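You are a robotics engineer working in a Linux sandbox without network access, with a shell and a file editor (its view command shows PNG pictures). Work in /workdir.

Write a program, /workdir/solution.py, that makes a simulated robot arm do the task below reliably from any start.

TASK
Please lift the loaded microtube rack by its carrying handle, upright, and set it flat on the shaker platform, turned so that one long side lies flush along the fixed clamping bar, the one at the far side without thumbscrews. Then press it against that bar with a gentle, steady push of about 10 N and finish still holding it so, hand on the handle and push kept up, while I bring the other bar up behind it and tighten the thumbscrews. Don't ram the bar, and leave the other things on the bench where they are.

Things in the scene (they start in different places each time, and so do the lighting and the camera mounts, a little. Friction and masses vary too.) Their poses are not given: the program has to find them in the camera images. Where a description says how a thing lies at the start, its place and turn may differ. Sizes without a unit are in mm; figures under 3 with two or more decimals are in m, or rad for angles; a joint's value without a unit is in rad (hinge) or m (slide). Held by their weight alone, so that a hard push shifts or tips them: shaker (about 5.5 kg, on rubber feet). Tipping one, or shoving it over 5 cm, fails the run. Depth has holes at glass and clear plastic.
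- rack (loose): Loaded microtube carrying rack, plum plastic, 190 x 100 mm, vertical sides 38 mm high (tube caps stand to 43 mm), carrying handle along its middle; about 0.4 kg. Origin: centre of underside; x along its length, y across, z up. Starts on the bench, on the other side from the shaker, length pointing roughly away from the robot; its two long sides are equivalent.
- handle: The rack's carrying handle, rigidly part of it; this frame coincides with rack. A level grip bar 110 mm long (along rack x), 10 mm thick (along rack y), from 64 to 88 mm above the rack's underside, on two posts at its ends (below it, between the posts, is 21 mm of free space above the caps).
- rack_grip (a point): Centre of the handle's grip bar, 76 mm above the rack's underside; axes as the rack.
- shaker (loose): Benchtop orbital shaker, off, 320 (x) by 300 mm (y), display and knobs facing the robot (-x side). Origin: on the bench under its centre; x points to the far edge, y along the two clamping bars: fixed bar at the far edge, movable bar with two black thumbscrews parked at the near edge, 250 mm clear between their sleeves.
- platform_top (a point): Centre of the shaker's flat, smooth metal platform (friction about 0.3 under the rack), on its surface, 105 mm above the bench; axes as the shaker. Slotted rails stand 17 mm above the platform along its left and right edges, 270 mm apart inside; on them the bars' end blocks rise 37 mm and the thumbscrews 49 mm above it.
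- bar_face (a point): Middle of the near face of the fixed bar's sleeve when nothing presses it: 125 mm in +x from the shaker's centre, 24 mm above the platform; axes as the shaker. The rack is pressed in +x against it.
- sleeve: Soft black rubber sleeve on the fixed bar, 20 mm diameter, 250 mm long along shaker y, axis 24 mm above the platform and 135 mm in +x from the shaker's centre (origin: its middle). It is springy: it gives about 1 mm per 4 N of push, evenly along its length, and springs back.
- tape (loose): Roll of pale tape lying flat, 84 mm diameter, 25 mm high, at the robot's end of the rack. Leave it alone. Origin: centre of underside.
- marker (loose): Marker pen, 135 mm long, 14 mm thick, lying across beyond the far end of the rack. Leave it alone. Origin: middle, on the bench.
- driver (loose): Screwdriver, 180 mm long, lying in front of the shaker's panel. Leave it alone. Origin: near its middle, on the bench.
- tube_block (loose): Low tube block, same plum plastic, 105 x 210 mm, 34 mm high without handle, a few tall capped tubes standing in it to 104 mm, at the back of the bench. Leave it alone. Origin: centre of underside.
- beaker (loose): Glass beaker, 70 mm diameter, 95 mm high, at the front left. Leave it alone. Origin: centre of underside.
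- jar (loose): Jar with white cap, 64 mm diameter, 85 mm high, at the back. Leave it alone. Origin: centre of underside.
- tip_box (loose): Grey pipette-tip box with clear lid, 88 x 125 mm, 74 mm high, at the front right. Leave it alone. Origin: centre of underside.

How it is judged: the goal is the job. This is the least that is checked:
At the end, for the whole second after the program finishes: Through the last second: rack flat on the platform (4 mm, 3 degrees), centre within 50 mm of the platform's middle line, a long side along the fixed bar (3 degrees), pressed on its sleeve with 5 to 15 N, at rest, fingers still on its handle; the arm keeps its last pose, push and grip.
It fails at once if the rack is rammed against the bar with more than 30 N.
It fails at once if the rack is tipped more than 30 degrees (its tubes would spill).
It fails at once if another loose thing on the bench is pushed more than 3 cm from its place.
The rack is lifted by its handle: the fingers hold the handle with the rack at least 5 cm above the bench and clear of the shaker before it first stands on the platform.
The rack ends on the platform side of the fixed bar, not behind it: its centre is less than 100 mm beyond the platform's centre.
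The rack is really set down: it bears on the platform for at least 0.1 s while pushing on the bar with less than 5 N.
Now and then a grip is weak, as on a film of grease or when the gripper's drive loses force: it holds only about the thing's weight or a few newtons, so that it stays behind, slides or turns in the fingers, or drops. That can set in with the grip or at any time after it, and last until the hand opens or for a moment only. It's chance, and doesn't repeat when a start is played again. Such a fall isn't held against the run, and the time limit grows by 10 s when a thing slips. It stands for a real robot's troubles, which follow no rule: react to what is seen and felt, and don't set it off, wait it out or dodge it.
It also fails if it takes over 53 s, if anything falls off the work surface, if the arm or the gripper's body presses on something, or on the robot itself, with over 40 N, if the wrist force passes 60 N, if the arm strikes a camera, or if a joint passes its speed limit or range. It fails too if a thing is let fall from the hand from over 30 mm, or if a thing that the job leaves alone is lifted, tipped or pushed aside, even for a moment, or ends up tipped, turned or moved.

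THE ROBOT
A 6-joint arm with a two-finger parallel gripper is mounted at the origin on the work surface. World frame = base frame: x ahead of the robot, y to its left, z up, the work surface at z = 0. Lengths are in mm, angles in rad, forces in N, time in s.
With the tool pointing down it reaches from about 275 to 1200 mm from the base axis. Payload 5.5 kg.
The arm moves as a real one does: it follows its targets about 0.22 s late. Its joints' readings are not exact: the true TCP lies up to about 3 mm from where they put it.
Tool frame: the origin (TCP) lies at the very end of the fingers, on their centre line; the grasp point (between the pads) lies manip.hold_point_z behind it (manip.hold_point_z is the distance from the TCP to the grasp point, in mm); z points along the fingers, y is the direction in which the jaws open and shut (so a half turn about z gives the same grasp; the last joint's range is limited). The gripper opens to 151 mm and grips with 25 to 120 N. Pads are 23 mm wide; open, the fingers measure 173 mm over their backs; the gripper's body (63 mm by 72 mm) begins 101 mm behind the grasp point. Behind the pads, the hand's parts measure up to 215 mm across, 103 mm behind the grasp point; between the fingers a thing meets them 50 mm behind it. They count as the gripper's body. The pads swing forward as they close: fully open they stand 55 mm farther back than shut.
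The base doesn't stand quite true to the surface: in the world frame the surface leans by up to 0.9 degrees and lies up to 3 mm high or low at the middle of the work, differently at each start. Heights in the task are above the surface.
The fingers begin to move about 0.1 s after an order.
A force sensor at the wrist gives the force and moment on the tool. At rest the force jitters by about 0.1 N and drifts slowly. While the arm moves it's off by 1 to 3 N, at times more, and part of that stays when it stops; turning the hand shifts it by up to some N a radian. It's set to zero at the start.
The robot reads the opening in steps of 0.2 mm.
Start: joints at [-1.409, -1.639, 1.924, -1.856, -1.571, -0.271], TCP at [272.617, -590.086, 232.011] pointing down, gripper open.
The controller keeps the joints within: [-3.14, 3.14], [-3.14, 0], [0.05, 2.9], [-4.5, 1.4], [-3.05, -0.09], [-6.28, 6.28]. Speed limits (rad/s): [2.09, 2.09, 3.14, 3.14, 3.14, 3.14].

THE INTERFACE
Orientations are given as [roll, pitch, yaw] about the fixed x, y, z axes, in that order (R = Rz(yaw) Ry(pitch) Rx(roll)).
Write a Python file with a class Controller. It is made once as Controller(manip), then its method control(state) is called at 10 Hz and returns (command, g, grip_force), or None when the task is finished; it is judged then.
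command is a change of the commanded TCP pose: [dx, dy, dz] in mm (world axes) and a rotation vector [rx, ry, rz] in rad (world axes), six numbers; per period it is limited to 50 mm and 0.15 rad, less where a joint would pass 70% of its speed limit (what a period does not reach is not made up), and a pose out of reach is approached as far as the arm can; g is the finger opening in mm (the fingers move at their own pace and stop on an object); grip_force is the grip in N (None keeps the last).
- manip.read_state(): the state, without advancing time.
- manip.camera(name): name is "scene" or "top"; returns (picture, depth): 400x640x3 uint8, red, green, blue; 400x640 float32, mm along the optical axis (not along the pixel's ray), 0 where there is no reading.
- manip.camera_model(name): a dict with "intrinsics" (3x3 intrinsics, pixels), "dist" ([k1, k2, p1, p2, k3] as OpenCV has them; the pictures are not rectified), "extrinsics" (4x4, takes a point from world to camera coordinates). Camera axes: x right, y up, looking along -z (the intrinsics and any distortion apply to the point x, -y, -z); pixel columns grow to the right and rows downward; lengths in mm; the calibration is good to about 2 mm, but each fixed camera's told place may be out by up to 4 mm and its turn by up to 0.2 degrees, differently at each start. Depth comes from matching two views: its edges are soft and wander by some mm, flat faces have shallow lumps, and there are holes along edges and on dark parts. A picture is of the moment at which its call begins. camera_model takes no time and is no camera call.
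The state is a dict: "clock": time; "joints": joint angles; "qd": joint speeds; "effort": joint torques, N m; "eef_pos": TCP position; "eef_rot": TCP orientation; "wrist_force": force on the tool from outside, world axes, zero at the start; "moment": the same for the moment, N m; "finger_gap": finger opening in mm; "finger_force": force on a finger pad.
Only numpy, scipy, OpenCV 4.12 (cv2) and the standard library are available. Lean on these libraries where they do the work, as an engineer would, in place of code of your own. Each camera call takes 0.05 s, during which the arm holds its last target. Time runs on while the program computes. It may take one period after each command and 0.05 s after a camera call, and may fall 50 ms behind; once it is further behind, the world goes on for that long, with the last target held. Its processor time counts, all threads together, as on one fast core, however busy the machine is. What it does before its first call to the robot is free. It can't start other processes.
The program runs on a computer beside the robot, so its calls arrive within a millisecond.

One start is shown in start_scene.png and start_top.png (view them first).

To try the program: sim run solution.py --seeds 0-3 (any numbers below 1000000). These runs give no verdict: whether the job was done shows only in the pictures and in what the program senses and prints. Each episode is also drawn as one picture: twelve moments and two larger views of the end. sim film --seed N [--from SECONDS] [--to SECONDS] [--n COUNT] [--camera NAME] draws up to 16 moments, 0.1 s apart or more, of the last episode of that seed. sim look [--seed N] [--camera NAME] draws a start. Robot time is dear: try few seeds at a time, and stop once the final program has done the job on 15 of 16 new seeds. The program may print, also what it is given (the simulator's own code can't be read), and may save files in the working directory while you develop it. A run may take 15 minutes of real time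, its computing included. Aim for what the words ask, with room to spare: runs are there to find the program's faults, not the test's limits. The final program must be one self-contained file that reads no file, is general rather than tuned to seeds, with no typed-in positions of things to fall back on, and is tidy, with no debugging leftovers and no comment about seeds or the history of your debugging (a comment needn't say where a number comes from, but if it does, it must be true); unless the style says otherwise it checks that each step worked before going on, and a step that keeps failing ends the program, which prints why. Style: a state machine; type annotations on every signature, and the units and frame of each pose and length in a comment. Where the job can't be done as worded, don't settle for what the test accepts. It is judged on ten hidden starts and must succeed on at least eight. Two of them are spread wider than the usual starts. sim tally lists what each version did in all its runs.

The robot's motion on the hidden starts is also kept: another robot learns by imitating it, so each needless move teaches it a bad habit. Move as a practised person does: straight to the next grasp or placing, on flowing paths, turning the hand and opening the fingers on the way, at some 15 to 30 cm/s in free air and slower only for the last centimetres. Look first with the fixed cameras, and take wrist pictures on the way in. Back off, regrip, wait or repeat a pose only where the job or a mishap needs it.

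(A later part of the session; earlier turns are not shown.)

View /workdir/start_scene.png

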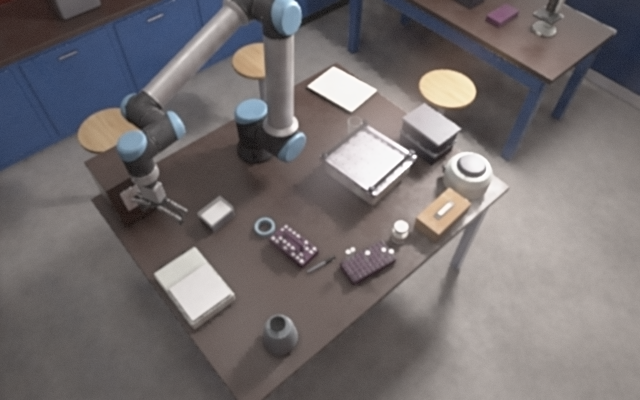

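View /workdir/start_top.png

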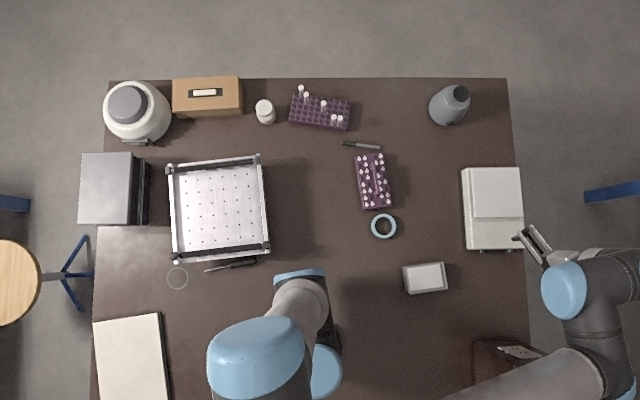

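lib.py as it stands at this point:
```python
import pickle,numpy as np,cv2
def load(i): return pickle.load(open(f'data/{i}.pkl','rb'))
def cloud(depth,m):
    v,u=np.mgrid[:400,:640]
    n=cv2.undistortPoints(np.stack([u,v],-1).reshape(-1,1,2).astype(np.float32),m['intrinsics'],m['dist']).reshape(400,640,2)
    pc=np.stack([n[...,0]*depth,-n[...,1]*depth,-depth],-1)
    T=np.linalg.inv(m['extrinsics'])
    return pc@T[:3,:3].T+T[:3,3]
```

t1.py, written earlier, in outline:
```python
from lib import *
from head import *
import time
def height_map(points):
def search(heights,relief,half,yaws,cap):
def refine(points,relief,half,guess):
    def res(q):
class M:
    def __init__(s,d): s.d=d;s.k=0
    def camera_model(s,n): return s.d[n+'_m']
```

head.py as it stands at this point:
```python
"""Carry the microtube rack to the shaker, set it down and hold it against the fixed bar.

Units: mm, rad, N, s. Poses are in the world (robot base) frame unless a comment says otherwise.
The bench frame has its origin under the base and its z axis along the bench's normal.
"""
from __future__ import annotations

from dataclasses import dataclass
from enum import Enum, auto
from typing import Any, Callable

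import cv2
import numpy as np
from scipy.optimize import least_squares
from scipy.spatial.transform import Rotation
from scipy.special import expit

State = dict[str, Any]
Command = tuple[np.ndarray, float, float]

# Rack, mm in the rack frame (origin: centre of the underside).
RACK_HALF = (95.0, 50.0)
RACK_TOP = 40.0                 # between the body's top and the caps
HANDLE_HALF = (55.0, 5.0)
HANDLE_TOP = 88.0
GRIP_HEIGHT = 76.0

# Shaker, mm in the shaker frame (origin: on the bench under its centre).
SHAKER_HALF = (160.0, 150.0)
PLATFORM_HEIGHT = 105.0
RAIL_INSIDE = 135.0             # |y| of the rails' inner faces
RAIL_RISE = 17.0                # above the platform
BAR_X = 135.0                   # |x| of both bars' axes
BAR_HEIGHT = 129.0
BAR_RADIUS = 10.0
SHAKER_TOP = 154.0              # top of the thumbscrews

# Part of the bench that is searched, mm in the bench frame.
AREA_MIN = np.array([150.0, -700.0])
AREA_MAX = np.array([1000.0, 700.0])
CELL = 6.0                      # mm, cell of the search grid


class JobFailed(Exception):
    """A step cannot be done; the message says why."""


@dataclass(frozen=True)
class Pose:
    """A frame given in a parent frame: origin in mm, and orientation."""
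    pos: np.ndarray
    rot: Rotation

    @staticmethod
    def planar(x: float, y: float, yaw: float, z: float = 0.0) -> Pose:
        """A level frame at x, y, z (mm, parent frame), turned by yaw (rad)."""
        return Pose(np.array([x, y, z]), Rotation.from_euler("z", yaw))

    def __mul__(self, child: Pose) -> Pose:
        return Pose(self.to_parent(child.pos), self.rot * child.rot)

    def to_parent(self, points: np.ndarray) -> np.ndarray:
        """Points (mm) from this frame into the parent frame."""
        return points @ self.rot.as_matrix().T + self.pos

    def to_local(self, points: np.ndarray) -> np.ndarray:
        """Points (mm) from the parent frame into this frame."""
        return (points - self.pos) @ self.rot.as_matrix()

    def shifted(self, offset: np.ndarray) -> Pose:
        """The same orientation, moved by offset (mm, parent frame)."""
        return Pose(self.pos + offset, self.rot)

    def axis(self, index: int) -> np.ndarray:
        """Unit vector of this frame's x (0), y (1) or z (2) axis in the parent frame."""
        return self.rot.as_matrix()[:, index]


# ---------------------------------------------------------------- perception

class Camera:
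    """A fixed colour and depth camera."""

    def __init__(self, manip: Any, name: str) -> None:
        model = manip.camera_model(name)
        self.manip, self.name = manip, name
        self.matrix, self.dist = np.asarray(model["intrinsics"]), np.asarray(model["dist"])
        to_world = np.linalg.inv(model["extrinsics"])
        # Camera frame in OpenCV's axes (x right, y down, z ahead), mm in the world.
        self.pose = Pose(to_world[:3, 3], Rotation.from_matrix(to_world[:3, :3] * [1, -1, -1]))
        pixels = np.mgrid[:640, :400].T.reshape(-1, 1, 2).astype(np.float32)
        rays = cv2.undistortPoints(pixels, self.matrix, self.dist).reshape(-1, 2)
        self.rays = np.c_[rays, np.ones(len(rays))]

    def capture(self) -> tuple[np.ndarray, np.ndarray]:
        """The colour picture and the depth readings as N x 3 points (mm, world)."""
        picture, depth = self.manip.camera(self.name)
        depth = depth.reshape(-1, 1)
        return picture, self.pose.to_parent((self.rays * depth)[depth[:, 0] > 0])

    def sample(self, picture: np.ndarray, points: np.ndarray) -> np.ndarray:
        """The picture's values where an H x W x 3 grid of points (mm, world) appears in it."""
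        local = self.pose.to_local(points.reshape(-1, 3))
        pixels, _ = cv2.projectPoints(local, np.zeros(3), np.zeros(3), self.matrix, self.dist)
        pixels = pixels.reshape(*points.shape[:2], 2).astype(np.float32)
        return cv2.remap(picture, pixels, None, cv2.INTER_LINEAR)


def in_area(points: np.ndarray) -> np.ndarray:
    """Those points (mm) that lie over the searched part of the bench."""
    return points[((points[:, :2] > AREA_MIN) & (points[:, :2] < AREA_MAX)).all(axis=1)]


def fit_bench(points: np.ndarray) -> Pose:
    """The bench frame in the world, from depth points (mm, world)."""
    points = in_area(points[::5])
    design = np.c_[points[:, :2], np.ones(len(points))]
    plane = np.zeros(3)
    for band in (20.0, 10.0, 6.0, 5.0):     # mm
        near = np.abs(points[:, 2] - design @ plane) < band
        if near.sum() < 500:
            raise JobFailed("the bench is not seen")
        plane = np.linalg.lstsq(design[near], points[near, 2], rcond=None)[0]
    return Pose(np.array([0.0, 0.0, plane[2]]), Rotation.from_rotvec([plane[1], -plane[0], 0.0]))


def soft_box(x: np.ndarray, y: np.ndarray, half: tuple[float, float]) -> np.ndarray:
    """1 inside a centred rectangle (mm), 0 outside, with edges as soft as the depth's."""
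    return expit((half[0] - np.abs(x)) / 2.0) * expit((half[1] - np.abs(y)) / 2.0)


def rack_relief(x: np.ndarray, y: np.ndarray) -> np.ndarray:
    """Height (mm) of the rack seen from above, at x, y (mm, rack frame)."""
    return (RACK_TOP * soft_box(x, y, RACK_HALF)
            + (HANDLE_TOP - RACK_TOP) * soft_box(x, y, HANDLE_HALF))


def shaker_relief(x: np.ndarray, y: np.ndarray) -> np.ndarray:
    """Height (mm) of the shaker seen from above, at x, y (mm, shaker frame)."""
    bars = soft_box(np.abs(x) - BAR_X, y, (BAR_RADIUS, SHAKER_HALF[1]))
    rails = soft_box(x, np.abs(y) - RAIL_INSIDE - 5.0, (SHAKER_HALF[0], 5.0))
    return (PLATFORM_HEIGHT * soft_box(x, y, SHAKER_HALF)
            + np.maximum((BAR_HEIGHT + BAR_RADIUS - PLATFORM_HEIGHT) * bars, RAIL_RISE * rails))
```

```bash
cd /workdir; cat > percep.py <<'E'


def height_map(points: np.ndarray) -> np.ndarray:
    """Mean height (mm) of the points (mm, bench frame) in each cell; 0 where there are none."""
    shape = np.ceil((AREA_MAX - AREA_MIN) / CELL).astype(int)
    cells = np.ravel_multi_index(((points[:, :2] - AREA_MIN) / CELL).astype(int).T, shape)
    sums = np.bincount(cells, points[:, 2], shape.prod())
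    counts = np.bincount(cells, minlength=shape.prod())
    return (sums / np.maximum(counts, 1)).reshape(shape).astype(np.float32)


def match_relief(points: np.ndarray, relief: Callable[[np.ndarray, np.ndarray], np.ndarray],
                 half: tuple[float, float], yaws: np.ndarray) -> tuple[Pose, float]:
    """Where a relief fits the points (mm, bench frame): its pose and the median misfit (mm)."""
    reach = np.array(half) + 15.0           # mm, the outline with a rim of its surroundings
    radius = int(np.hypot(*reach) / CELL)
    heights = np.pad(height_map(points), radius)
    grid_x, grid_y = np.mgrid[-radius:radius + 1, -radius:radius + 1] * CELL
    matches = []
    for yaw in yaws:
        x = np.cos(yaw) * grid_x + np.sin(yaw) * grid_y
        y = np.cos(yaw) * grid_y - np.sin(yaw) * grid_x
        mask = ((np.abs(x) < reach[0]) & (np.abs(y) < reach[1])).astype(np.float32)
        costs = cv2.matchTemplate(heights, relief(x, y).astype(np.float32), cv2.TM_SQDIFF, mask=mask)
        cost, _, (column, row), _ = cv2.minMaxLoc(costs)
        matches.append((cost / mask.sum(), *(AREA_MIN + (np.array([row, column]) + 0.5) * CELL), yaw))
    guess = min(matches)[1:]
    near = points[(np.abs(Pose.planar(*guess).to_local(points)[:, :2]) < reach).all(axis=1)]
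    if len(near) < 100:
        return Pose.planar(*guess), np.inf

    def misfit(x_y_yaw: np.ndarray) -> np.ndarray:
        local = Pose.planar(*x_y_yaw).to_local(near)
        return relief(local[:, 0], local[:, 1]) - local[:, 2]

    fit = least_squares(misfit, guess, loss="soft_l1", f_scale=5.0, x_scale=[1, 1, 0.01], max_nfev=15)
    return Pose.planar(*fit.x), float(np.median(np.abs(fit.fun)))


def refine_on_holes(camera: Camera, picture: np.ndarray, shaker: Pose) -> Pose:
    """The shaker's pose (world) sharpened on its platform's hole grid, if that can be seen."""
    step = 2.0                              # mm between samples
    window = np.moveaxis(np.mgrid[-7:8, -7:8] * step, 0, -1).reshape(-1, 2)
    expected = np.array([(x, y) for x in HOLE_ROWS for y in HOLE_ROWS])
    spots = expected[:, None] + window
    spots = np.dstack([spots, np.full(spots.shape[:2], PLATFORM_HEIGHT)])
    grey = cv2.cvtColor(picture, cv2.COLOR_RGB2GRAY)
    dots = cv2.morphologyEx(grey, cv2.MORPH_BLACKHAT, np.ones((3, 3), np.uint8))
    darkness = camera.sample(dots.astype(np.float32), shaker.to_parent(spots))
    weights = np.maximum(darkness - 0.5 * darkness.max(axis=1, keepdims=True), 1e-6)
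    seen = expected + weights @ window / weights.sum(axis=1, keepdims=True)
    warp, inliers = cv2.estimateAffinePartial2D(expected, seen, ransacReprojThreshold=2.0)
    if warp is None or inliers.sum() < len(expected) / 3:
        return shaker
    return shaker * Pose.planar(warp[0, 2], warp[1, 2], np.arctan2(warp[1, 0], warp[0, 0]))


def bench_points(points: np.ndarray, bench: Pose) -> np.ndarray:
    """Depth points (mm, world) in the bench frame, without the floor and the raised arm."""
    points = in_area(bench.to_local(points))
    return points[(points[:, 2] > -20.0) & (points[:, 2] < PLATFORM_HEIGHT + HANDLE_TOP + 15.0)]


def find_shaker(camera: Camera, picture: np.ndarray, points: np.ndarray, bench: Pose) -> Pose | None:
    """The shaker's pose (world), from points (mm, bench frame). Its panel faces the robot."""
    shaker, misfit = match_relief(points, shaker_relief, SHAKER_HALF, np.radians(np.arange(-54, 55, 9)))
    return refine_on_holes(camera, picture, bench * shaker) if misfit < MAX_MISFIT else None


def find_rack(points: np.ndarray, bench: Pose, shaker: Pose) -> Pose | None:
    """The pose (world) of the rack on the bench or the platform, from points (mm, bench frame)."""
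    local = shaker.to_local(bench.to_parent(points))
    over_shaker = (np.abs(local[:, :2]) < SHAKER_HALF).all(axis=1)
    lowered = points - np.outer(over_shaker, [0.0, 0.0, PLATFORM_HEIGHT])
    lowered[:, 2] = np.clip(lowered[:, 2], 0.0, HANDLE_TOP)
    rack, misfit = match_relief(lowered, rack_relief, RACK_HALF, np.radians(np.arange(-90, 90, 10)))
    on_handle = (np.abs(rack.to_local(lowered)[:, :2]) < HANDLE_HALF).all(axis=1)
    if misfit > MAX_MISFIT or on_handle.sum() < 10 or np.median(lowered[on_handle, 2]) < GRIP_HEIGHT - 15.0:
        return None
    rack = bench * rack
    return rack.shifted(PLATFORM_HEIGHT * bench.axis(2)) if is_over(shaker, rack) else rack


def is_over(shaker: Pose, thing: Pose) -> bool:
    """Whether the thing's origin lies within the shaker's outline (both poses in the world)."""
    return bool((np.abs(shaker.to_local(thing.pos)[:2]) < SHAKER_HALF).all())
E
python3 - <<'E'
s=open('/workdir/head.py').read()
s=s.replace("top of the thumbscrews\n","top of the thumbscrews\nHOLE_ROWS = np.arange(-100.0, 101.0, 40.0)      # x and y of the platform's holes, as seen from above\n")
s=s.replace("cell of the search grid\n","cell of the search grid\nMAX_MISFIT = 7.0                # mm, median height error of an accepted match\n")
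open('/workdir/head.py','w').write(s)
E
cat head.py percep.py > pp.py
cat > t2.py <<'E'
from lib import *
from pp import *
from t1 import M
import time
for i in range(12):
  for k in range(3):
    m=M(load(i)); m.k=k; cam=Camera(m,'top')
    pic,P=cam.capture(); b=fit_bench(P); P=bench_points(P,b)
    s0,e=match_relief(P, shaker_relief, SHAKER_HALF, np.radians(np.arange(-54, 55, 9)))
    s=find_shaker(cam,pic,P,b); r=find_rack(P,b,s)
    f=lambda p:np.round([*p.pos,p.rot.as_euler('xyz',degrees=True)[2]],2)
    print(i,round(e,1),f(b*s0),f(s),f(r))
E
python3 t2.py
cat > proto.py <<'E'
exec(open('pp.py').read())
import pickle
from scipy.spatial.transform import Slerp
FLIP=Rotation.from_euler('x',np.pi)
def glide(start,legs):
    poses=[start]+[p for p,_ in legs]; T=[0]
    for a,(b,v) in zip(poses,legs): T.append(T[-1]+max(np.linalg.norm(b.pos-a.pos)/v,(b.rot*a.rot.inv()).magnitude()/1.1,1e-3))
    K=np.array([np.r_[p.pos,(p.rot*start.rot.inv()).as_rotvec()] for p in poses])
    w=np.hanning(9)[1:-1]; w/=w.sum()
    t=np.arange(-5,np.ceil(T[-1]/.1)+7)*.1
    S=np.array([np.convolve(np.interp(t,T,k),w,'valid') for k in K.T]).T
    return [Pose(s[:3],Rotation.from_rotvec(s[3:])*start.rot) for s in S]
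class Controller:
    def __init__(s,m): s.m=m; s.cam=Camera(m,'top'); s.g=None; s.log=[]
    def control(s,st):
        s.st=st
        if s.g is None: s.cmd=Pose(np.array(st['eef_pos']),Rotation.from_euler('xyz',st['eef_rot'])); s.g=s.run()
        r=next(s.g,None)
        if r is None:
            pickle.dump((s.log,s.sh),open('log.pkl','wb')); return None
        p,g,tag=r
        s.log.append((tag,s.cmd.pos,dict(st)))
        d=np.r_[p.pos-s.cmd.pos,(p.rot*s.cmd.rot.inv()).as_rotvec()]; s.cmd=p
        return d,g,100
    def tool(s,rack,ref):
        c=[rack*Pose(np.array([0,0,58.]),Rotation.from_euler('z',a)*FLIP) for a in (0,np.pi)]
        return min(c,key=lambda p:(p.rot*ref.rot.inv()).magnitude())
    def run(s):
        pic,P=s.cam.capture(); b=fit_bench(P); P=bench_points(P,b); sh=s.sh=find_shaker(s.cam,pic,P,b); r=find_rack(P,b,sh); up=b.axis(2)
        g=s.tool(r,s.cmd)
        for p in glide(s.cmd,[(g.shifted(135*up),280),(g.shifted(20*up),200),(g,80)]): yield p,45,'reach'
        for i in range(12): yield g,0,'close'
        pl=s.tool(sh*Pose.planar(60,0,np.pi/2,105),g)
        for p in glide(g,[(g.shifted(185*up),200),(pl.shifted(80*up),280),(pl.shifted(8*up),120)]): yield p,0,'carry'
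        for i in range(5): yield s.cmd,0,'wait'
        f0=s.st['wrist_force'].copy()
        while (s.st['wrist_force']-f0)@up<12: yield s.cmd.shifted(-.3*up),0,'down'
        for i in range(8): yield s.cmd,0,'wait'
        while (s.st['wrist_force']-f0)@up>8: yield s.cmd.shifted(.1*up),0,'up'
        for i in range(6): yield s.cmd,0,'wait'
        x=sh.axis(0)
        while -(s.st['wrist_force']-f0)@x<9: yield s.cmd.shifted(.6*x),0,'push'
        for i in range(15): yield s.cmd,0,'wait'
E
cat > pl.py <<'E'
import pickle,numpy as np,sys
from pp import *
import pp,__main__
log,sh=pickle.load(open('log.pkl','rb'))
np.set_printoptions(precision=2,suppress=True,linewidth=200,floatmode='fixed')
R=sh.rot.as_matrix()
for tag,c,st in log: print(f"{st['clock']:.2f}",tag,sh.to_local(c),sh.to_local(st['eef_pos'])-sh.to_local(c),st['wrist_force']@R,st['moment']@R,round(st['finger_gap'],1),round(st['finger_force'],1))
E
sed -i "s/pickle.dump((s.log,s.sh)/pickle.dump((s.log,(s.sh.pos,s.sh.rot.as_quat()))/; 1d" proto.py; cat pp.py proto.py > p1.py; sed -i "s/^np.set_print/sh=Pose(sh[0],Rotation.from_quat(sh[1]))\nnp.set_print/" pl.py
sim run p1.py --seeds 0-0 && python3 pl.py
```

```text
0 2.5 [ 484.64 -155.38   -3.32  -11.32] [ 483.35 -154.93   -3.31  -11.19] [ 5.8025e+02  2.2443e+02  2.9000e-01 -6.2000e-01]
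0 2.6 [ 484.33 -154.94   -3.4   -10.84] [ 483.42 -154.92   -3.4   -11.18] [ 5.7890e+02  2.2506e+02  3.5000e-01 -8.4000e-01]
0 2.6 [ 484.3  -155.62   -3.33  -11.32] [ 483.41 -154.91   -3.32  -11.18] [ 5.8092e+02  2.2374e+02  4.1000e-01 -6.0000e-02]
1 2.9 [491.27 282.41  -3.95   2.45] [490.75 279.52  -3.96   1.88] [ 542.31 -205.8    -4.15    6.53]
1 3.0 [492.7  282.69  -3.77   2.31] [490.68 279.51  -3.81   1.89] [ 542.34 -205.2    -4.11    7.18]
1 2.8 [491.42 282.2   -3.63   2.2 ] [490.67 279.49  -3.65   1.9 ] [ 541.93 -206.28   -4.17    6.53]
2 2.9 [ 486.18 -177.7     1.32  -10.01] [ 485.01 -176.17    1.32   -9.82] [ 4.8149e+02  1.5557e+02  4.6000e-01 -1.1780e+01]
2 2.9 [ 486.02 -177.49    1.21   -9.57] [ 485.   -176.21    1.22   -9.8 ] [ 4.8122e+02  1.5551e+02  3.0000e-01 -1.2420e+01]
2 2.7 [ 486.09 -177.5     1.37   -9.89] [ 485.   -176.18    1.38   -9.82] [ 4.8116e+02  1.5551e+02  4.8000e-01 -1.2300e+01]
3 2.7 [479.62 136.44   5.73   9.8 ] [477.69 136.23   5.76  10.3 ] [ 588.57 -139.65    3.41    5.53]
3 2.8 [479.45 137.26   5.61   9.91] [477.63 136.26   5.64  10.32] [ 588.07 -138.79    3.29    5.67]
3 2.8 [479.58 137.05   5.68  10.36] [477.62 136.24   5.71  10.33] [ 587.51 -139.4     3.31    5.72]
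4 2.9 [ 453.68 -343.3    -1.04   -9.68] [ 454.38 -338.41   -0.99   -9.48] [572.   328.27   6.6  -12.98]
4 2.9 [ 453.81 -343.86   -0.87   -9.86] [ 454.32 -338.42   -0.81   -9.5 ] [571.62 329.44   6.4  -12.21]
4 2.8 [ 454.09 -344.06   -0.79   -9.86] [ 454.36 -338.4    -0.73   -9.49] [571.45 328.5    6.52 -11.97]
5 2.8 [552.81  96.3    0.71  -4.52] [550.71  96.05   0.71  -5.02] [ 625.74 -263.22   -4.16  -29.57]
5 2.8 [ 5.5325e+02  9.5390e+01  4.8000e-01 -4.9600e+00] [ 5.5071e+02  9.6080e+01  4.9000e-01 -5.0300e+00] [ 624.58 -263.35   -4.44  -28.7 ]
5 2.7 [551.86  96.47   0.68  -4.95] [550.8   96.     0.67  -5.02] [ 625.56 -262.81   -4.14  -28.93]
6 2.8 [ 444.9  -221.54   -1.74   -2.34] [ 444.86 -221.35   -1.74   -2.77] [457.45 174.82  -2.12   3.1 ]
6 2.7 [ 444.6  -221.33   -1.75   -1.91] [ 444.86 -221.37   -1.75   -2.77] [457.67 175.63  -2.08   3.23]
6 2.7 [ 444.62 -221.12   -1.88   -2.47] [ 444.87 -221.29   -1.88   -2.78] [457.18 175.98  -1.94   4.19]
7 2.7 [477.04 175.31   1.76  -5.65] [476.19 173.19   1.73  -6.25] [ 546.4  -107.5    -0.77   27.49]
7 2.8 [478.04 175.62   1.69  -5.8 ] [476.08 173.18   1.64  -6.22] [ 547.16 -107.1    -0.97   27.98]
7 2.8 [477.21 174.69   1.85  -5.96] [476.11 173.19   1.82  -6.24] [ 546.82 -108.09   -0.82   27.72]
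8 2.7 [ 572.29 -139.93    2.13    6.08] [ 569.33 -138.23    2.14    6.43] [675.24 118.11   1.6  -23.76]
8 2.7 [ 571.64 -139.32    2.2     6.01] [ 569.27 -138.22    2.21    6.47] [676.31 117.96   1.65 -24.23]
8 2.7 [ 571.53 -139.73    2.27    5.77] [ 569.35 -138.24    2.28    6.45] [675.77 117.26   1.75 -22.98]
9 2.9 [ 461.77 -327.8    -3.42  -10.87] [ 460.98 -325.38   -3.44  -10.82] [461.4  264.17  -6.56   4.85]
9 2.8 [ 462.1  -328.18   -3.16  -10.44] [ 460.95 -325.37   -3.17  -10.8 ] [460.86 264.46  -6.45   3.85]
9 2.9 [ 461.2  -328.31   -3.25  -10.81] [ 460.92 -325.37   -3.27  -10.81] [460.3  264.72  -6.62   4.  ]
10 3.0 [554.47 262.01   3.36   5.69] [551.66 258.38   3.41   6.22] [ 634.04 -340.06    5.78   29.35]
10 3.0 [554.76 262.74   3.49   5.58] [551.67 258.42   3.54   6.21] [ 634.15 -339.16    5.83   30.67]
10 2.8 [554.99 263.69   3.31   6.15] [551.71 258.4    3.37   6.23] [ 635.12 -340.03    5.76   30.4 ]
11 2.7 [ 553.42 -269.73    3.28   -8.48] [ 551.2  -266.58    3.33   -8.26] [592.13 146.6    6.22  -8.37]
11 2.9 [ 554.19 -269.11    3.4    -8.61] [ 551.19 -266.54    3.45   -8.25] [591.26 147.08   6.47  -8.88]
11 2.8 [ 553.41 -268.91    3.51   -8.62] [ 551.14 -266.54    3.55   -8.25] [591.64 147.62   6.4   -7.52]
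seed 0: ran (20.06 s, 0.21 s of it while the program computed)
  peaks (forces smoothed over 0.04 s; joint_speed as a share of its limit): {'wrist_N': 20.09, 'joint_speed': 0.47}
seed 0 drawn, picture: /workdir/pics/film_13_0.png
1 run
0.00 reach [-122.97 -465.46  239.59] [0.00 0.00 0.00] [0.00 0.00 0.00] [ 0.00 -0.00  0.00] 150.7 0.0
0.36 reach [-122.80 -464.45  239.53] [-0.15 -0.96  0.06] [-0.02 -0.13  0.11] [-0.01 -0.00  0.00] 150.7 0.0
0.46 reach [-122.05 -459.99  239.29] [-0.81 -4.95  0.28] [-0.07 -0.42  0.13] [-0.06  0.01 -0.01] 140.7 0.0
0.56 reach [-120.32 -449.65  238.72] [ -2.20 -13.14   0.70] [-0.51 -0.47 -0.27] [-0.12  0.03 -0.00] 126.9 0.0
0.66 reach [-117.44 -432.41  237.79] [ -4.10 -24.76   1.34] [-0.53 -0.84  0.19] [-0.17  0.04 -0.01] 109.6 0.0
0.76 reach [-113.57 -409.29  236.53] [ -6.12 -37.15   2.00] [-1.35 -2.15  0.46] [-0.19  0.06 -0.00] 89.5 0.0
0.86 reach [-109.12 -382.73  235.08] [ -7.66 -47.42   2.69] [ 0.34 -1.99 -0.24] [-0.18  0.04 -0.02] 72.6 0.0
0.96 reach [-104.51 -355.15  233.58] [ -8.50 -53.80   3.19] [-0.87 -1.51 -0.36] [-0.11  0.03  0.00] 56.4 0.0
1.06 reach [ -99.89 -327.57  232.08] [ -8.79 -56.88   3.47] [-0.47  0.34  0.10] [-0.06  0.02 -0.01] 45.1 0.0
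1.16 reach [ -95.28 -300.00  230.58] [ -8.83 -58.23   3.62] [0.13 0.12 0.01] [-0.02  0.02  0.00] 44.9 0.0
1.26 reach [ -90.66 -272.42  229.08] [ -8.80 -58.79   3.67] [-0.71 -0.07 -0.05] [-0.01  0.02 -0.01] 44.9 0.0
1.36 reach [ -86.04 -244.85  227.58] [ -8.75 -59.04   3.68] [-0.58  1.52 -0.88] [ 0.00  0.01 -0.00] 44.9 0.0
1.46 reach [ -81.43 -217.27  226.07] [ -8.68 -59.13   3.65] [-0.16 -0.28 -0.60] [-0.01  0.00 -0.01] 44.9 0.0
1.56 reach [ -76.81 -189.69  224.57] [ -8.62 -59.17   3.62] [-1.09  0.33  0.31] [-0.01  0.02  0.01] 44.9 0.0
1.66 reach [ -72.20 -162.12  223.07] [ -8.56 -59.19   3.57] [ 0.07 -0.07  0.64] [-0.01  0.03 -0.00] 44.9 0.0
1.76 reach [ -67.58 -134.54  221.57] [ -8.52 -59.22   3.52] [-0.66  0.37 -0.73] [-0.01  0.02  0.00] 44.9 0.0
1.86 reach [ -62.97 -106.97  220.07] [ -8.45 -59.27   3.51] [ 0.66 -0.76 -0.26] [-0.00  0.02  0.00] 44.9 0.0
1.96 reach [-58.35 -79.39 218.57] [ -8.44 -59.27   3.43] [ 0.64 -0.81 -0.10] [-0.00  0.03  0.01] 44.9 0.0
2.06 reach [-53.73 -51.81 217.07] [ -8.41 -59.33   3.39] [-0.21  0.00  0.12] [-0.02  0.03 -0.00] 44.9 0.0
2.16 reach [-49.12 -24.24 215.57] [ -8.39 -59.38   3.34] [-1.07 -0.14 -0.44] [-0.01  0.01 -0.00] 44.9 0.0
2.26 reach [-44.50   3.34 214.06] [ -8.37 -59.44   3.32] [-0.01  0.47  0.80] [-0.03  0.03  0.01] 44.9 0.0
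2.36 reach [-39.89  30.91 212.56] [ -8.37 -59.51   3.29] [-0.98  0.05 -0.28] [-0.02  0.04 -0.01] 44.9 0.0
2.46 reach [-35.27  58.49 211.06] [ -8.37 -59.59   3.29] [-0.74 -0.11 -0.50] [-0.03  0.04  0.01] 44.9 0.0
2.56 reach [-30.66  86.07 209.56] [ -8.38 -59.67   3.27] [-0.65 -0.18  0.55] [-0.02  0.02 -0.00] 44.9 0.0
2.66 reach [-26.04 113.64 208.06] [ -8.39 -59.78   3.31] [-0.35 -0.11 -0.02] [-0.02  0.03  0.00] 44.9 0.0
2.76 reach [-21.42 141.22 206.56] [ -8.41 -59.88   3.34] [ 0.16  1.20 -1.01] [-0.02  0.02 -0.00] 44.9 0.0
2.86 reach [-16.81 168.80 205.06] [ -8.43 -59.96   3.38] [-0.39 -0.71  0.28] [-0.02  0.03 -0.00] 44.9 0.0
2.96 reach [-12.19 196.37 203.56] [ -8.45 -60.05   3.41] [-0.87 -0.21  0.55] [-0.03  0.02 -0.01] 44.9 0.0
3.06 reach [ -7.58 223.95 202.05] [ -8.47 -60.13   3.48] [-0.40 -0.10  1.08] [-0.05  0.05 -0.00] 44.9 0.0
3.16 reach [ -2.96 251.52 200.55] [ -8.49 -60.19   3.52] [-1.01 -0.43 -0.52] [-0.03  0.04  0.00] 44.9 0.0
3.26 reach [  1.65 279.10 199.05] [ -8.51 -60.25   3.59] [ 0.02 -0.05  0.20] [-0.03  0.03  0.01] 44.9 0.0
3.36 reach [  6.27 306.68 197.55] [ -8.53 -60.30   3.64] [-0.43 -1.28 -0.44] [-0.05  0.03  0.01] 44.9 0.0
3.46 reach [ 10.72 333.27 195.39] [ -8.40 -59.37   4.32] [-0.54 -0.11  0.24] [-0.00  0.05  0.00] 44.9 0.0
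3.56 reach [ 14.61 356.50 190.97] [ -7.76 -55.48   7.00] [ 0.30 -1.22 -0.28] [-0.00  0.02  0.01] 44.9 0.0
3.66 reach [ 17.52 373.92 182.66] [ -6.48 -47.35  12.44] [-1.09 -0.21 -0.13] [0.08 0.00 0.02] 44.9 0.0
3.76 reach [ 19.29 384.47 169.74] [ -4.69 -35.65  20.16] [0.02 0.46 1.33] [0.11 0.01 0.00] 44.9 0.0
3.86 reach [ 20.07 389.11 152.85] [ -2.77 -23.00  28.41] [-0.21  0.83  0.68] [0.14 0.01 0.01] 44.9 0.0
3.96 reach [ 20.25 390.23 133.70] [ -1.20 -12.43  35.11] [-0.83  1.03  0.46] [0.12 0.03 0.00] 44.9 0.0
4.06 reach [ 20.26 390.26 114.49] [-0.29 -5.76 38.51] [-0.45 -0.02  1.18] [0.06 0.03 0.01] 44.9 0.0
4.16 reach [ 20.26 390.26  96.99] [ 0.26 -2.41 38.46] [-0.15 -1.43 -0.25] [0.02 0.03 0.01] 44.9 0.0
4.26 reach [ 20.26 390.26  82.35] [ 0.40 -0.95 35.20] [-0.31 -0.79  0.41] [-0.03  0.03  0.00] 44.9 0.0
4.36 reach [ 20.26 390.26  71.42] [ 0.36 -0.35 29.51] [-0.76 -0.38 -0.91] [-0.03  0.04  0.01] 44.9 0.0
4.46 reach [ 20.26 390.26  64.33] [ 0.23 -0.13 22.42] [-0.21  0.14 -0.95] [-0.03  0.02  0.01] 44.9 0.0
4.56 reach [ 20.26 390.26  60.43] [ 0.14 -0.04 15.40] [-0.47  0.34 -1.12] [-0.05  0.05 -0.01] 44.9 0.0
4.66 reach [ 20.26 390.26  58.66] [-0.01 -0.05  9.38] [-0.40 -0.63 -0.63] [-0.04  0.04  0.01] 44.9 0.0
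4.76 reach [ 20.26 390.26  58.08] [-0.06 -0.04  5.07] [-0.70 -0.66 -0.36] [-0.05  0.03  0.00] 44.9 0.0
4.86 close [ 20.26 390.26  58.00] [-0.06 -0.04  2.43] [-0.51 -0.56 -0.31] [-0.06  0.03  0.01] 44.9 0.0
4.96 close [ 20.26 390.26  58.00] [-0.05 -0.03  1.06] [-0.67 -0.29 -0.11] [-0.05  0.05  0.01] 44.9 0.0
5.06 close [ 20.26 390.26  58.00] [-0.02 -0.02  0.46] [-0.66 -0.42 -0.23] [-0.05  0.03 -0.00] 30.7 0.0
5.16 close [ 20.26 390.26  58.00] [-0.01 -0.01  0.20] [-0.89 -0.53 -0.15] [-0.05  0.04  0.01] 14.8 0.0
5.26 close [ 20.26 390.26  58.00] [0.92 0.29 1.05] [-3.61 -0.75 13.23] [-0.17  1.26 -0.10] 5.4 103.5
5.36 close [ 20.26 390.26  58.00] [0.92 0.28 1.05] [-3.69 -1.03 14.94] [-0.32  1.20 -0.12] 5.4 103.6
5.46 close [ 20.26 390.26  58.00] [0.92 0.28 1.03] [-3.85 -1.24 15.07] [-0.35  1.26 -0.11] 5.4 103.7
5.56 close [ 20.26 390.26  58.00] [0.91 0.28 1.03] [-3.85 -1.17 15.25] [-0.36  1.30 -0.11] 5.4 103.7
5.66 close [ 20.26 390.26  58.00] [0.92 0.28 1.03] [-3.84 -1.15 15.21] [-0.37  1.31 -0.12] 5.4 103.7
5.76 close [ 20.26 390.26  58.00] [0.91 0.28 1.03] [-3.90 -1.18 15.22] [-0.36  1.32 -0.12] 5.4 103.7
5.86 close [ 20.26 390.26  58.00] [0.91 0.28 1.03] [-3.94 -1.11 15.28] [-0.37  1.31 -0.13] 5.4 103.7
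5.96 close [ 20.26 390.26  58.00] [0.92 0.27 1.03] [-4.04 -1.12 15.17] [-0.37  1.32 -0.11] 5.4 103.7
6.06 carry [ 20.26 390.26  58.00] [0.92 0.28 1.04] [-3.94 -1.19 15.30] [-0.37  1.30 -0.12] 5.4 103.7
6.16 carry [ 20.26 390.26  58.73] [0.90 0.28 0.31] [-2.90 -0.75 13.31] [-0.23  0.92 -0.11] 5.4 103.7
6.26 carry [ 20.26 390.26  61.96] [ 0.80  0.25 -2.81] [1.23 0.33 2.12] [ 0.23 -0.62 -0.04] 5.4 101.7
6.36 carry [ 20.26 390.26  69.46] [-0.28 -0.11 -9.73] [-0.94 -0.50 -5.60] [-0.06  0.12  0.00] 5.4 102.0
6.46 carry [ 20.26 390.26  81.96] [ -0.56  -0.22 -18.48] [-0.75 -0.49 -5.85] [-0.06  0.01  0.00] 5.4 102.0
6.56 carry [ 20.26 390.26  98.73] [ -0.55  -0.19 -27.58] [-1.48 -1.35 -5.84] [-0.05  0.03  0.02] 5.4 102.0
6.66 carry [ 20.26 390.26 118.00] [ -0.43  -0.14 -35.08] [ 0.28 -0.11 -5.60] [-0.04  0.02  0.00] 5.4 102.0
6.76 carry [ 20.26 390.26 138.00] [ -0.22  -0.08 -39.75] [-0.76 -0.65 -5.00] [-0.03  0.02  0.02] 5.4 102.0
6.86 carry [ 20.26 390.26 158.00] [  0.01  -0.01 -42.01] [-0.16 -0.58 -4.17] [-0.03  0.01  0.00] 5.4 102.1
6.96 carry [ 20.26 390.26 178.00] [  0.18   0.04 -43.00] [-0.99 -0.67 -4.45] [-0.04  0.03  0.01] 5.4 102.1
7.06 carry [ 20.34 389.50 197.45] [  0.21   0.80 -42.88] [-0.92 -0.46 -4.21] [-0.02  0.02  0.01] 5.4 102.1
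7.16 carry [ 20.71 385.86 214.84] [ -0.07   4.06 -40.69] [-0.49  1.15 -3.18] [0.05 0.01 0.00] 5.4 102.1
7.26 carry [ 21.62 376.90 228.41] [ -0.77  11.29 -35.50] [-1.01  1.03 -4.43] [0.15 0.02 0.01] 5.4 102.1
7.36 carry [ 23.22 361.24 237.16] [ -1.88  22.13 -27.62] [-0.49  0.93 -3.32] [ 0.23  0.05 -0.00] 5.4 102.1
7.46 carry [ 25.44 339.37 241.46] [ -3.13  34.44 -18.65] [-1.22  1.99 -3.50] [0.27 0.04 0.00] 5.4 102.1
7.56 carry [ 28.09 313.40 242.82] [ -4.18  45.26 -10.74] [-0.58  1.42 -4.07] [ 0.24  0.06 -0.00] 5.4 102.2
7.66 carry [ 30.90 285.80 243.00] [-4.81 52.60 -5.38] [-1.35  0.01 -4.13] [ 0.17  0.04 -0.01] 5.4 102.2
7.76 carry [ 33.73 257.94 243.00] [-5.08 56.52 -2.54] [-1.37  0.44 -3.52] [ 0.09  0.02 -0.00] 5.4 102.2
7.86 carry [ 36.57 230.09 243.00] [-5.17 58.34 -1.26] [-0.07  0.11 -3.37] [0.03 0.01 0.00] 5.4 102.1
7.96 carry [ 39.41 202.23 243.00] [-5.18 59.15 -0.73] [-0.93 -0.05 -4.74] [-0.02  0.03  0.02] 5.4 102.1
8.06 carry [ 42.24 174.38 243.00] [-5.17 59.55 -0.51] [-0.88 -0.11 -5.19] [-0.03  0.03 -0.01] 5.4 102.1
8.16 carry [ 45.08 146.52 243.00] [-5.16 59.75 -0.44] [-1.68 -1.07 -4.59] [-0.03  0.02  0.01] 5.4 102.1
8.26 carry [ 47.92 118.67 243.00] [-5.15 59.89 -0.43] [ 0.28 -1.13 -4.78] [-0.05  0.01  0.03] 5.4 102.1
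8.36 carry [ 50.75  90.81 243.00] [-5.12 60.00 -0.42] [-0.83 -2.64 -4.33] [-0.04  0.03  0.02] 5.4 102.1
8.46 carry [ 53.51  63.71 242.67] [-5.07 59.37 -0.11] [-1.46 -1.08 -4.11] [-0.07  0.02  0.01] 5.4 102.1
8.56 carry [ 55.98  39.45 241.13] [-4.75 56.22  1.29] [-0.39 -2.16 -4.60] [-0.12  0.01  0.01] 5.4 102.1
8.66 carry [ 57.91  20.49 237.29] [-4.08 49.10  4.40] [ 0.08 -3.54 -5.32] [-0.21 -0.00  0.02] 5.4 102.1
8.76 carry [ 59.16   8.24 230.57] [-3.12 38.25  9.09] [ 1.02 -1.49 -3.88] [-0.31 -0.03  0.01] 5.4 102.1
8.86 carry [ 59.78   2.19 221.18] [-2.09 25.86 14.41] [-0.94 -2.58 -5.11] [-0.33 -0.02  0.04] 5.4 102.1
8.96 carry [ 59.97   0.27 210.01] [-1.20 14.86 19.13] [-0.50 -3.16 -4.06] [-0.32 -0.01  0.03] 5.4 102.1
9.06 carry [ 60.00   0.00 198.44] [-0.61  7.33 22.00] [-0.96 -2.53 -3.91] [-0.24 -0.00  0.02] 5.4 102.1
9.16 carry [ 60.00   0.00 187.99] [-0.34  3.30 22.29] [-0.10 -1.54 -4.28] [-0.15  0.00  0.02] 5.4 102.1
9.26 carry [ 60.00   0.00 179.83] [-0.26  1.47 19.94] [-0.25 -1.42 -4.57] [-0.08  0.01  0.02] 5.4 102.1
9.36 carry [ 60.00   0.00 174.55] [-0.29  0.69 15.57] [-0.32 -0.86 -4.97] [-0.07 -0.00  0.02] 5.4 102.1
9.46 carry [ 60.00   0.00 171.94] [-0.36  0.39 10.38] [-0.41 -1.47 -4.76] [-0.04  0.01  0.00] 5.4 102.1
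9.56 carry [ 60.00   0.00 171.11] [-0.42  0.28  5.73] [-0.27 -1.18 -5.14] [-0.05  0.00  0.00] 5.4 102.0
9.66 wait [ 60.00   0.00 171.00] [-0.44  0.24  2.56] [-0.16 -1.55 -4.73] [-0.04  0.02  0.02] 5.4 102.0
9.76 wait [ 60.00   0.00 171.00] [-0.42  0.20  0.88] [-0.28 -1.27 -4.67] [-0.04  0.00 -0.00] 5.4 102.1
9.86 wait [ 60.00   0.00 171.00] [-0.39  0.18  0.12] [-0.55 -1.29 -4.59] [-0.03  0.01  0.01] 5.4 102.1
9.96 wait [ 60.00   0.00 171.00] [-0.38  0.16 -0.22] [-0.44 -1.30 -4.42] [-0.03  0.02  0.00] 5.4 102.1
10.06 wait [ 60.00   0.00 171.00] [-0.37  0.16 -0.35] [-0.34 -1.08 -4.38] [-0.05  0.01  0.01] 5.4 102.1
10.16 down [ 60.00   0.00 171.00] [-0.36  0.16 -0.40] [-0.41 -1.15 -4.40] [-0.04  0.01  0.02] 5.4 102.1
10.26 down [ 60.00   0.00 170.70] [-0.35  0.18 -0.14] [-0.53 -1.22 -4.37] [-0.06  0.00  0.01] 5.4 102.1
10.36 down [ 60.00   0.00 170.40] [-0.36  0.16  0.05] [-0.37 -1.37 -4.34] [-0.04  0.02  0.01] 5.4 102.1
10.46 down [ 60.00  -0.00 170.10] [-0.36  0.16  0.12] [-0.41 -1.17 -4.42] [-0.06  0.03  0.02] 5.4 102.1
10.56 down [ 60.00  -0.00 169.80] [-0.35  0.16  0.18] [-0.48 -1.13 -4.40] [-0.04  0.01  0.01] 5.4 102.1
10.66 down [ 60.00  -0.00 169.50] [-0.36  0.16  0.19] [-0.18 -1.29 -4.36] [-0.05  0.01  0.01] 5.4 102.1
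10.76 down [ 60.00  -0.00 169.20] [-0.36  0.17  0.21] [-0.52 -1.32 -4.29] [-0.03  0.03  0.01] 5.4 102.1
10.86 down [ 60.00  -0.00 168.90] [-0.37  0.17  0.19] [-0.46 -1.21 -4.36] [-0.04  0.01  0.01] 5.4 102.1
10.96 down [ 60.00  -0.00 168.60] [-0.36  0.17  0.20] [-0.34 -1.09 -4.58] [-0.03  0.02  0.02] 5.4 102.1
11.06 down [ 60.00  -0.00 168.30] [-0.37  0.17  0.19] [-0.30 -1.18 -4.49] [-0.04  0.02  0.00] 5.4 102.1
11.16 down [ 60.00  -0.00 168.00] [-0.36  0.17  0.20] [-0.65 -1.15 -4.62] [-0.04  0.01  0.00] 5.4 102.1
11.26 down [ 60.00  -0.00 167.70] [-0.37  0.17  0.20] [-0.58 -1.37 -4.55] [-0.05  0.02  0.01] 5.4 102.1
11.36 down [ 60.00  -0.00 167.40] [-0.36  0.16  0.21] [-0.66 -1.23 -4.65] [-0.04  0.03  0.02] 5.4 102.1
11.46 down [ 60.00  -0.00 167.10] [-0.36  0.17  0.21] [-0.36 -1.23 -4.65] [-0.04  0.01  0.01] 5.4 102.1
11.56 down [ 60.00  -0.00 166.80] [-0.36  0.17  0.20] [-0.56 -1.22 -4.52] [-0.04  0.02  0.02] 5.4 102.1
11.66 down [ 60.00  -0.00 166.50] [-0.37  0.17  0.19] [-0.46 -1.22 -4.41] [-0.04  0.01  0.02] 5.4 102.1
11.76 down [ 60.00  -0.00 166.20] [-0.37  0.17  0.20] [-0.42 -1.19 -4.47] [-0.04  0.00  0.01] 5.4 102.1
11.86 down [ 60.00  -0.00 165.90] [-0.34  0.15  0.23] [-0.68 -1.35 -3.54] [-0.07  0.08  0.02] 5.4 102.2
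11.96 down [ 60.00  -0.00 165.60] [-0.28  0.10  0.32] [-0.65 -1.62 -2.55] [-0.10  0.16  0.04] 5.4 102.4
12.06 down [ 60.00  -0.00 165.30] [-0.21  0.05  0.42] [-1.20 -1.96 -0.94] [-0.18  0.33  0.05] 5.4 102.7
12.16 down [ 60.00  -0.00 165.00] [-0.09  0.01  0.65] [-3.34 -0.52  4.30] [0.35 1.16 0.03] 5.4 103.7
12.26 wait [ 60.00  -0.00 164.70] [ 0.05 -0.02  0.90] [-4.61  0.24  8.15] [0.62 1.66 0.04] 5.4 104.4
12.36 wait [ 60.00  -0.00 164.70] [ 0.19 -0.07  0.86] [-5.65  0.77 11.35] [0.83 2.04 0.03] 5.4 105.0
12.46 wait [ 60.00  -0.00 164.70] [ 0.29 -0.09  0.83] [-6.36  1.02 13.02] [0.93 2.23 0.03] 5.4 105.3
12.56 wait [ 60.00  -0.00 164.70] [ 0.34 -0.12  0.83] [-6.44  1.17 13.75] [0.98 2.32 0.01] 5.4 105.5
12.66 wait [ 60.00  -0.00 164.70] [ 0.35 -0.11  0.80] [-6.39  1.30 14.21] [1.01 2.35 0.02] 5.4 105.5
12.76 wait [ 60.00  -0.00 164.70] [ 0.36 -0.12  0.81] [-6.57  1.23 14.31] [1.01 2.38 0.01] 5.4 105.5
12.86 wait [ 60.00  -0.00 164.70] [ 0.37 -0.12  0.81] [-6.66  1.29 14.27] [ 1.01  2.41 -0.00] 5.4 105.6
12.96 wait [ 60.00  -0.00 164.70] [ 0.37 -0.12  0.81] [-6.60  1.34 14.42] [1.02 2.42 0.01] 5.4 105.6
13.06 up [ 60.00  -0.00 164.70] [ 0.37 -0.11  0.82] [-6.64  1.31 14.28] [1.04 2.41 0.02] 5.4 105.6
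13.16 up [ 60.00  -0.00 164.80] [ 0.37 -0.12  0.72] [-6.58  1.27 14.23] [1.04 2.39 0.01] 5.4 105.5
13.26 up [ 60.00  -0.00 164.90] [ 0.36 -0.12  0.62] [-6.04  1.10 13.24] [0.97 2.20 0.02] 5.4 105.4
13.36 up [ 60.00  -0.00 165.00] [ 0.35 -0.12  0.54] [-5.45  0.85 11.90] [0.85 1.93 0.02] 5.4 105.2
13.46 up [ 60.00  -0.00 165.10] [ 0.33 -0.10  0.46] [-4.62  0.49 10.36] [0.72 1.61 0.03] 5.4 105.0
13.56 up [ 60.00  -0.00 165.20] [ 0.31 -0.10  0.38] [-3.77  0.08  8.82] [0.61 1.26 0.01] 5.4 104.7
13.66 up [ 60.00  -0.00 165.30] [ 0.28 -0.09  0.30] [-2.68 -0.30  7.11] [0.48 0.91 0.02] 5.4 104.4
13.76 up [ 60.00  -0.00 165.40] [ 0.27 -0.09  0.23] [-1.82 -0.63  5.36] [0.33 0.54 0.01] 5.4 104.1
13.86 up [ 60.00  -0.00 165.50] [ 0.24 -0.08  0.13] [-0.95 -1.08  3.66] [0.20 0.19 0.03] 5.4 103.8
13.96 wait [ 60.00  -0.00 165.60] [ 0.23 -0.07  0.07] [-0.11 -1.37  2.19] [ 0.07 -0.17  0.02] 5.4 103.5
14.06 wait [ 60.00  -0.00 165.60] [ 0.21 -0.06  0.08] [ 0.67 -1.56  0.67] [-0.02 -0.42  0.02] 5.4 103.1
14.16 wait [ 60.00  -0.00 165.60] [ 0.18 -0.06  0.09] [ 0.62 -1.60  0.36] [-0.04 -0.42 -0.00] 5.4 102.9
14.26 wait [ 60.00  -0.00 165.60] [ 0.15 -0.04  0.09] [ 0.55 -1.68  0.17] [-0.04 -0.39 -0.00] 5.4 102.9
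14.36 wait [ 60.00  -0.00 165.60] [ 0.15 -0.05  0.10] [ 0.51 -1.69  0.11] [-0.05 -0.38  0.00] 5.4 102.9
14.46 wait [ 60.00  -0.00 165.60] [ 0.13 -0.04  0.08] [ 0.62 -1.72  0.10] [-0.07 -0.40  0.01] 5.4 102.9
14.56 push [ 60.00  -0.00 165.60] [ 0.13 -0.04  0.09] [ 0.58 -1.75  0.19] [-0.06 -0.40 -0.01] 5.4 102.8
14.66 push [ 60.60  -0.00 165.60] [-0.45 -0.03  0.09] [-0.08 -1.66  0.42] [-0.04 -0.21  0.01] 5.4 102.9
14.76 push [ 61.20  -0.00 165.60] [-0.95 -0.02  0.08] [-2.72 -1.18  2.66] [0.14 0.82 0.01] 5.4 103.4
14.86 push [ 61.80  -0.00 165.60] [-1.19 -0.01  0.08] [-2.95 -1.28  2.62] [0.13 0.86 0.05] 5.4 103.4
14.96 push [ 62.40  -0.00 165.60] [-1.29 -0.01  0.06] [-2.89 -1.14  2.71] [0.14 0.88 0.02] 5.4 103.4
15.06 push [ 63.00  -0.00 165.60] [-1.31 -0.01  0.07] [-2.90 -1.08  2.69] [0.14 0.86 0.03] 5.4 103.4
15.16 push [ 63.60  -0.00 165.60] [-1.35 -0.02  0.06] [-3.04 -1.17  2.54] [0.14 0.85 0.04] 5.4 103.4
15.26 push [ 64.20  -0.00 165.60] [-1.34 -0.01  0.07] [-2.88 -1.27  2.55] [0.13 0.85 0.04] 5.4 103.3
15.36 push [ 64.80  -0.00 165.60] [-1.35 -0.01  0.06] [-2.67 -1.36  2.43] [0.14 0.85 0.05] 5.4 103.3
15.46 push [ 65.40  -0.00 165.60] [-1.35 -0.01  0.05] [-2.73 -1.05  2.58] [0.14 0.86 0.04] 5.4 103.3
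15.56 push [ 66.00  -0.00 165.60] [-1.36 -0.00  0.05] [-2.78 -1.50  2.44] [0.13 0.84 0.04] 5.4 103.3
15.66 push [ 66.60  -0.00 165.60] [-1.35 -0.01  0.06] [-2.37 -1.24  2.16] [0.14 0.83 0.03] 5.4 103.3
15.76 push [ 67.20   0.00 165.60] [-1.36 -0.00  0.05] [-2.37 -1.04  2.31] [0.15 0.83 0.03] 5.4 103.3
15.86 push [ 67.80   0.00 165.60] [-1.36  0.01  0.05] [-2.73 -1.11  2.20] [0.14 0.84 0.04] 5.4 103.3
15.96 push [ 68.40   0.00 165.60] [-1.35 -0.00  0.06] [-2.75 -1.00  2.20] [0.15 0.82 0.04] 5.4 103.3
16.06 push [ 69.00   0.00 165.60] [-1.37 -0.00  0.04] [-2.54 -1.16  2.27] [0.15 0.83 0.05] 5.4 103.3
16.16 push [ 69.60   0.00 165.60] [-1.36 -0.01  0.05] [-2.73 -1.10  2.14] [0.14 0.82 0.02] 5.4 103.3
16.26 push [ 70.20   0.00 165.60] [-1.36 -0.00  0.05] [-2.65 -1.18  2.19] [0.15 0.83 0.04] 5.4 103.3
16.36 push [ 70.80   0.00 165.60] [-1.37 -0.00  0.04] [-2.67 -1.29  2.23] [0.14 0.82 0.02] 5.4 103.3
16.46 push [ 71.40   0.00 165.60] [-1.37  0.00  0.03] [-2.69 -1.30  2.24] [0.15 0.80 0.04] 5.4 103.3
16.56 push [ 72.00   0.00 165.60] [-1.37 -0.00  0.04] [-2.66 -1.20  2.01] [0.15 0.80 0.03] 5.4 103.3
16.66 push [ 72.60   0.00 165.60] [-1.37 -0.00  0.03] [-2.71 -1.09  2.07] [0.16 0.80 0.04] 5.4 103.3
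16.76 push [ 73.20   0.00 165.60] [-1.36  0.01  0.04] [-2.78 -1.00  1.97] [0.15 0.80 0.04] 5.4 103.3
16.86 push [ 73.80   0.00 165.60] [-1.38  0.01  0.04] [-3.20 -1.13  2.57] [ 0.17  1.06 -0.00] 5.4 103.3
16.96 push [ 74.40   0.00 165.60] [-1.47  0.02  0.02] [-5.22 -0.70  4.18] [ 0.39  1.77 -0.06] 5.4 103.6
17.06 push [ 75.00   0.00 165.60] [-1.57  0.06  0.01] [-6.95  0.06  6.12] [ 0.63  2.48 -0.12] 5.4 103.9
17.16 push [ 75.60   0.00 165.60] [-1.66  0.09  0.02] [-9.12  0.75  7.91] [ 0.81  3.25 -0.15] 5.4 104.3
17.26 wait [ 76.20   0.00 165.60] [-1.77  0.11  0.01] [-11.01   0.88   9.65] [ 0.91  4.01 -0.12] 5.4 104.8
17.36 wait [ 76.20   0.00 165.60] [-1.27  0.12  0.04] [-12.92   0.98  11.37] [ 1.00  4.74 -0.14] 5.4 105.2
17.46 wait [ 76.20   0.00 165.60] [-0.95  0.10  0.07] [-14.05   1.18  12.42] [ 1.03  5.19 -0.13] 5.4 105.4
17.56 wait [ 76.20   0.00 165.60] [-0.79  0.10  0.08] [-14.67   1.11  12.80] [ 1.05  5.41 -0.15] 5.4 105.6
17.66 wait [ 76.20   0.00 165.60] [-0.73  0.10  0.08] [-14.94   1.23  13.11] [ 1.07  5.48 -0.14] 5.4 105.6
17.76 wait [ 76.20   0.00 165.60] [-0.70  0.10  0.09] [-15.08   1.18  13.27] [ 1.06  5.56 -0.15] 5.4 105.6
17.86 wait [ 76.20   0.00 165.60] [-0.68  0.10  0.09] [-15.11   1.32  13.22] [ 1.07  5.59 -0.15] 5.4 105.6
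17.96 wait [ 76.20   0.00 165.60] [-0.68  0.10  0.10] [-15.12   1.19  13.25] [ 1.08  5.61 -0.14] 5.4 105.6
18.06 wait [ 76.20   0.00 165.60] [-0.67  0.10  0.10] [-15.13   1.19  13.28] [ 1.07  5.60 -0.14] 5.4 105.6
18.16 wait [ 76.20   0.00 165.60] [-0.67  0.11  0.10] [-15.17   1.22  13.44] [ 1.10  5.62 -0.15] 5.4 105.6
18.26 wait [ 76.20   0.00 165.60] [-0.67  0.10  0.10] [-15.14   1.22  13.46] [ 1.07  5.62 -0.15] 5.4 105.6
18.36 wait [ 76.20   0.00 165.60] [-0.68  0.09  0.10] [-15.18   1.27  13.37] [ 1.07  5.62 -0.15] 5.4 105.6
18.46 wait [ 76.20   0.00 165.60] [-0.68  0.10  0.09] [-15.21   1.24  13.37] [ 1.08  5.60 -0.14] 5.4 105.6
18.56 wait [ 76.20   0.00 165.60] [-0.68  0.09  0.10] [-15.24   1.19  13.37] [ 1.08  5.62 -0.15] 5.4 105.6
18.66 wait [ 76.20   0.00 165.60] [-0.67  0.09  0.10] [-15.10   1.27  13.24] [ 1.07  5.62 -0.15] 5.4 105.6
```

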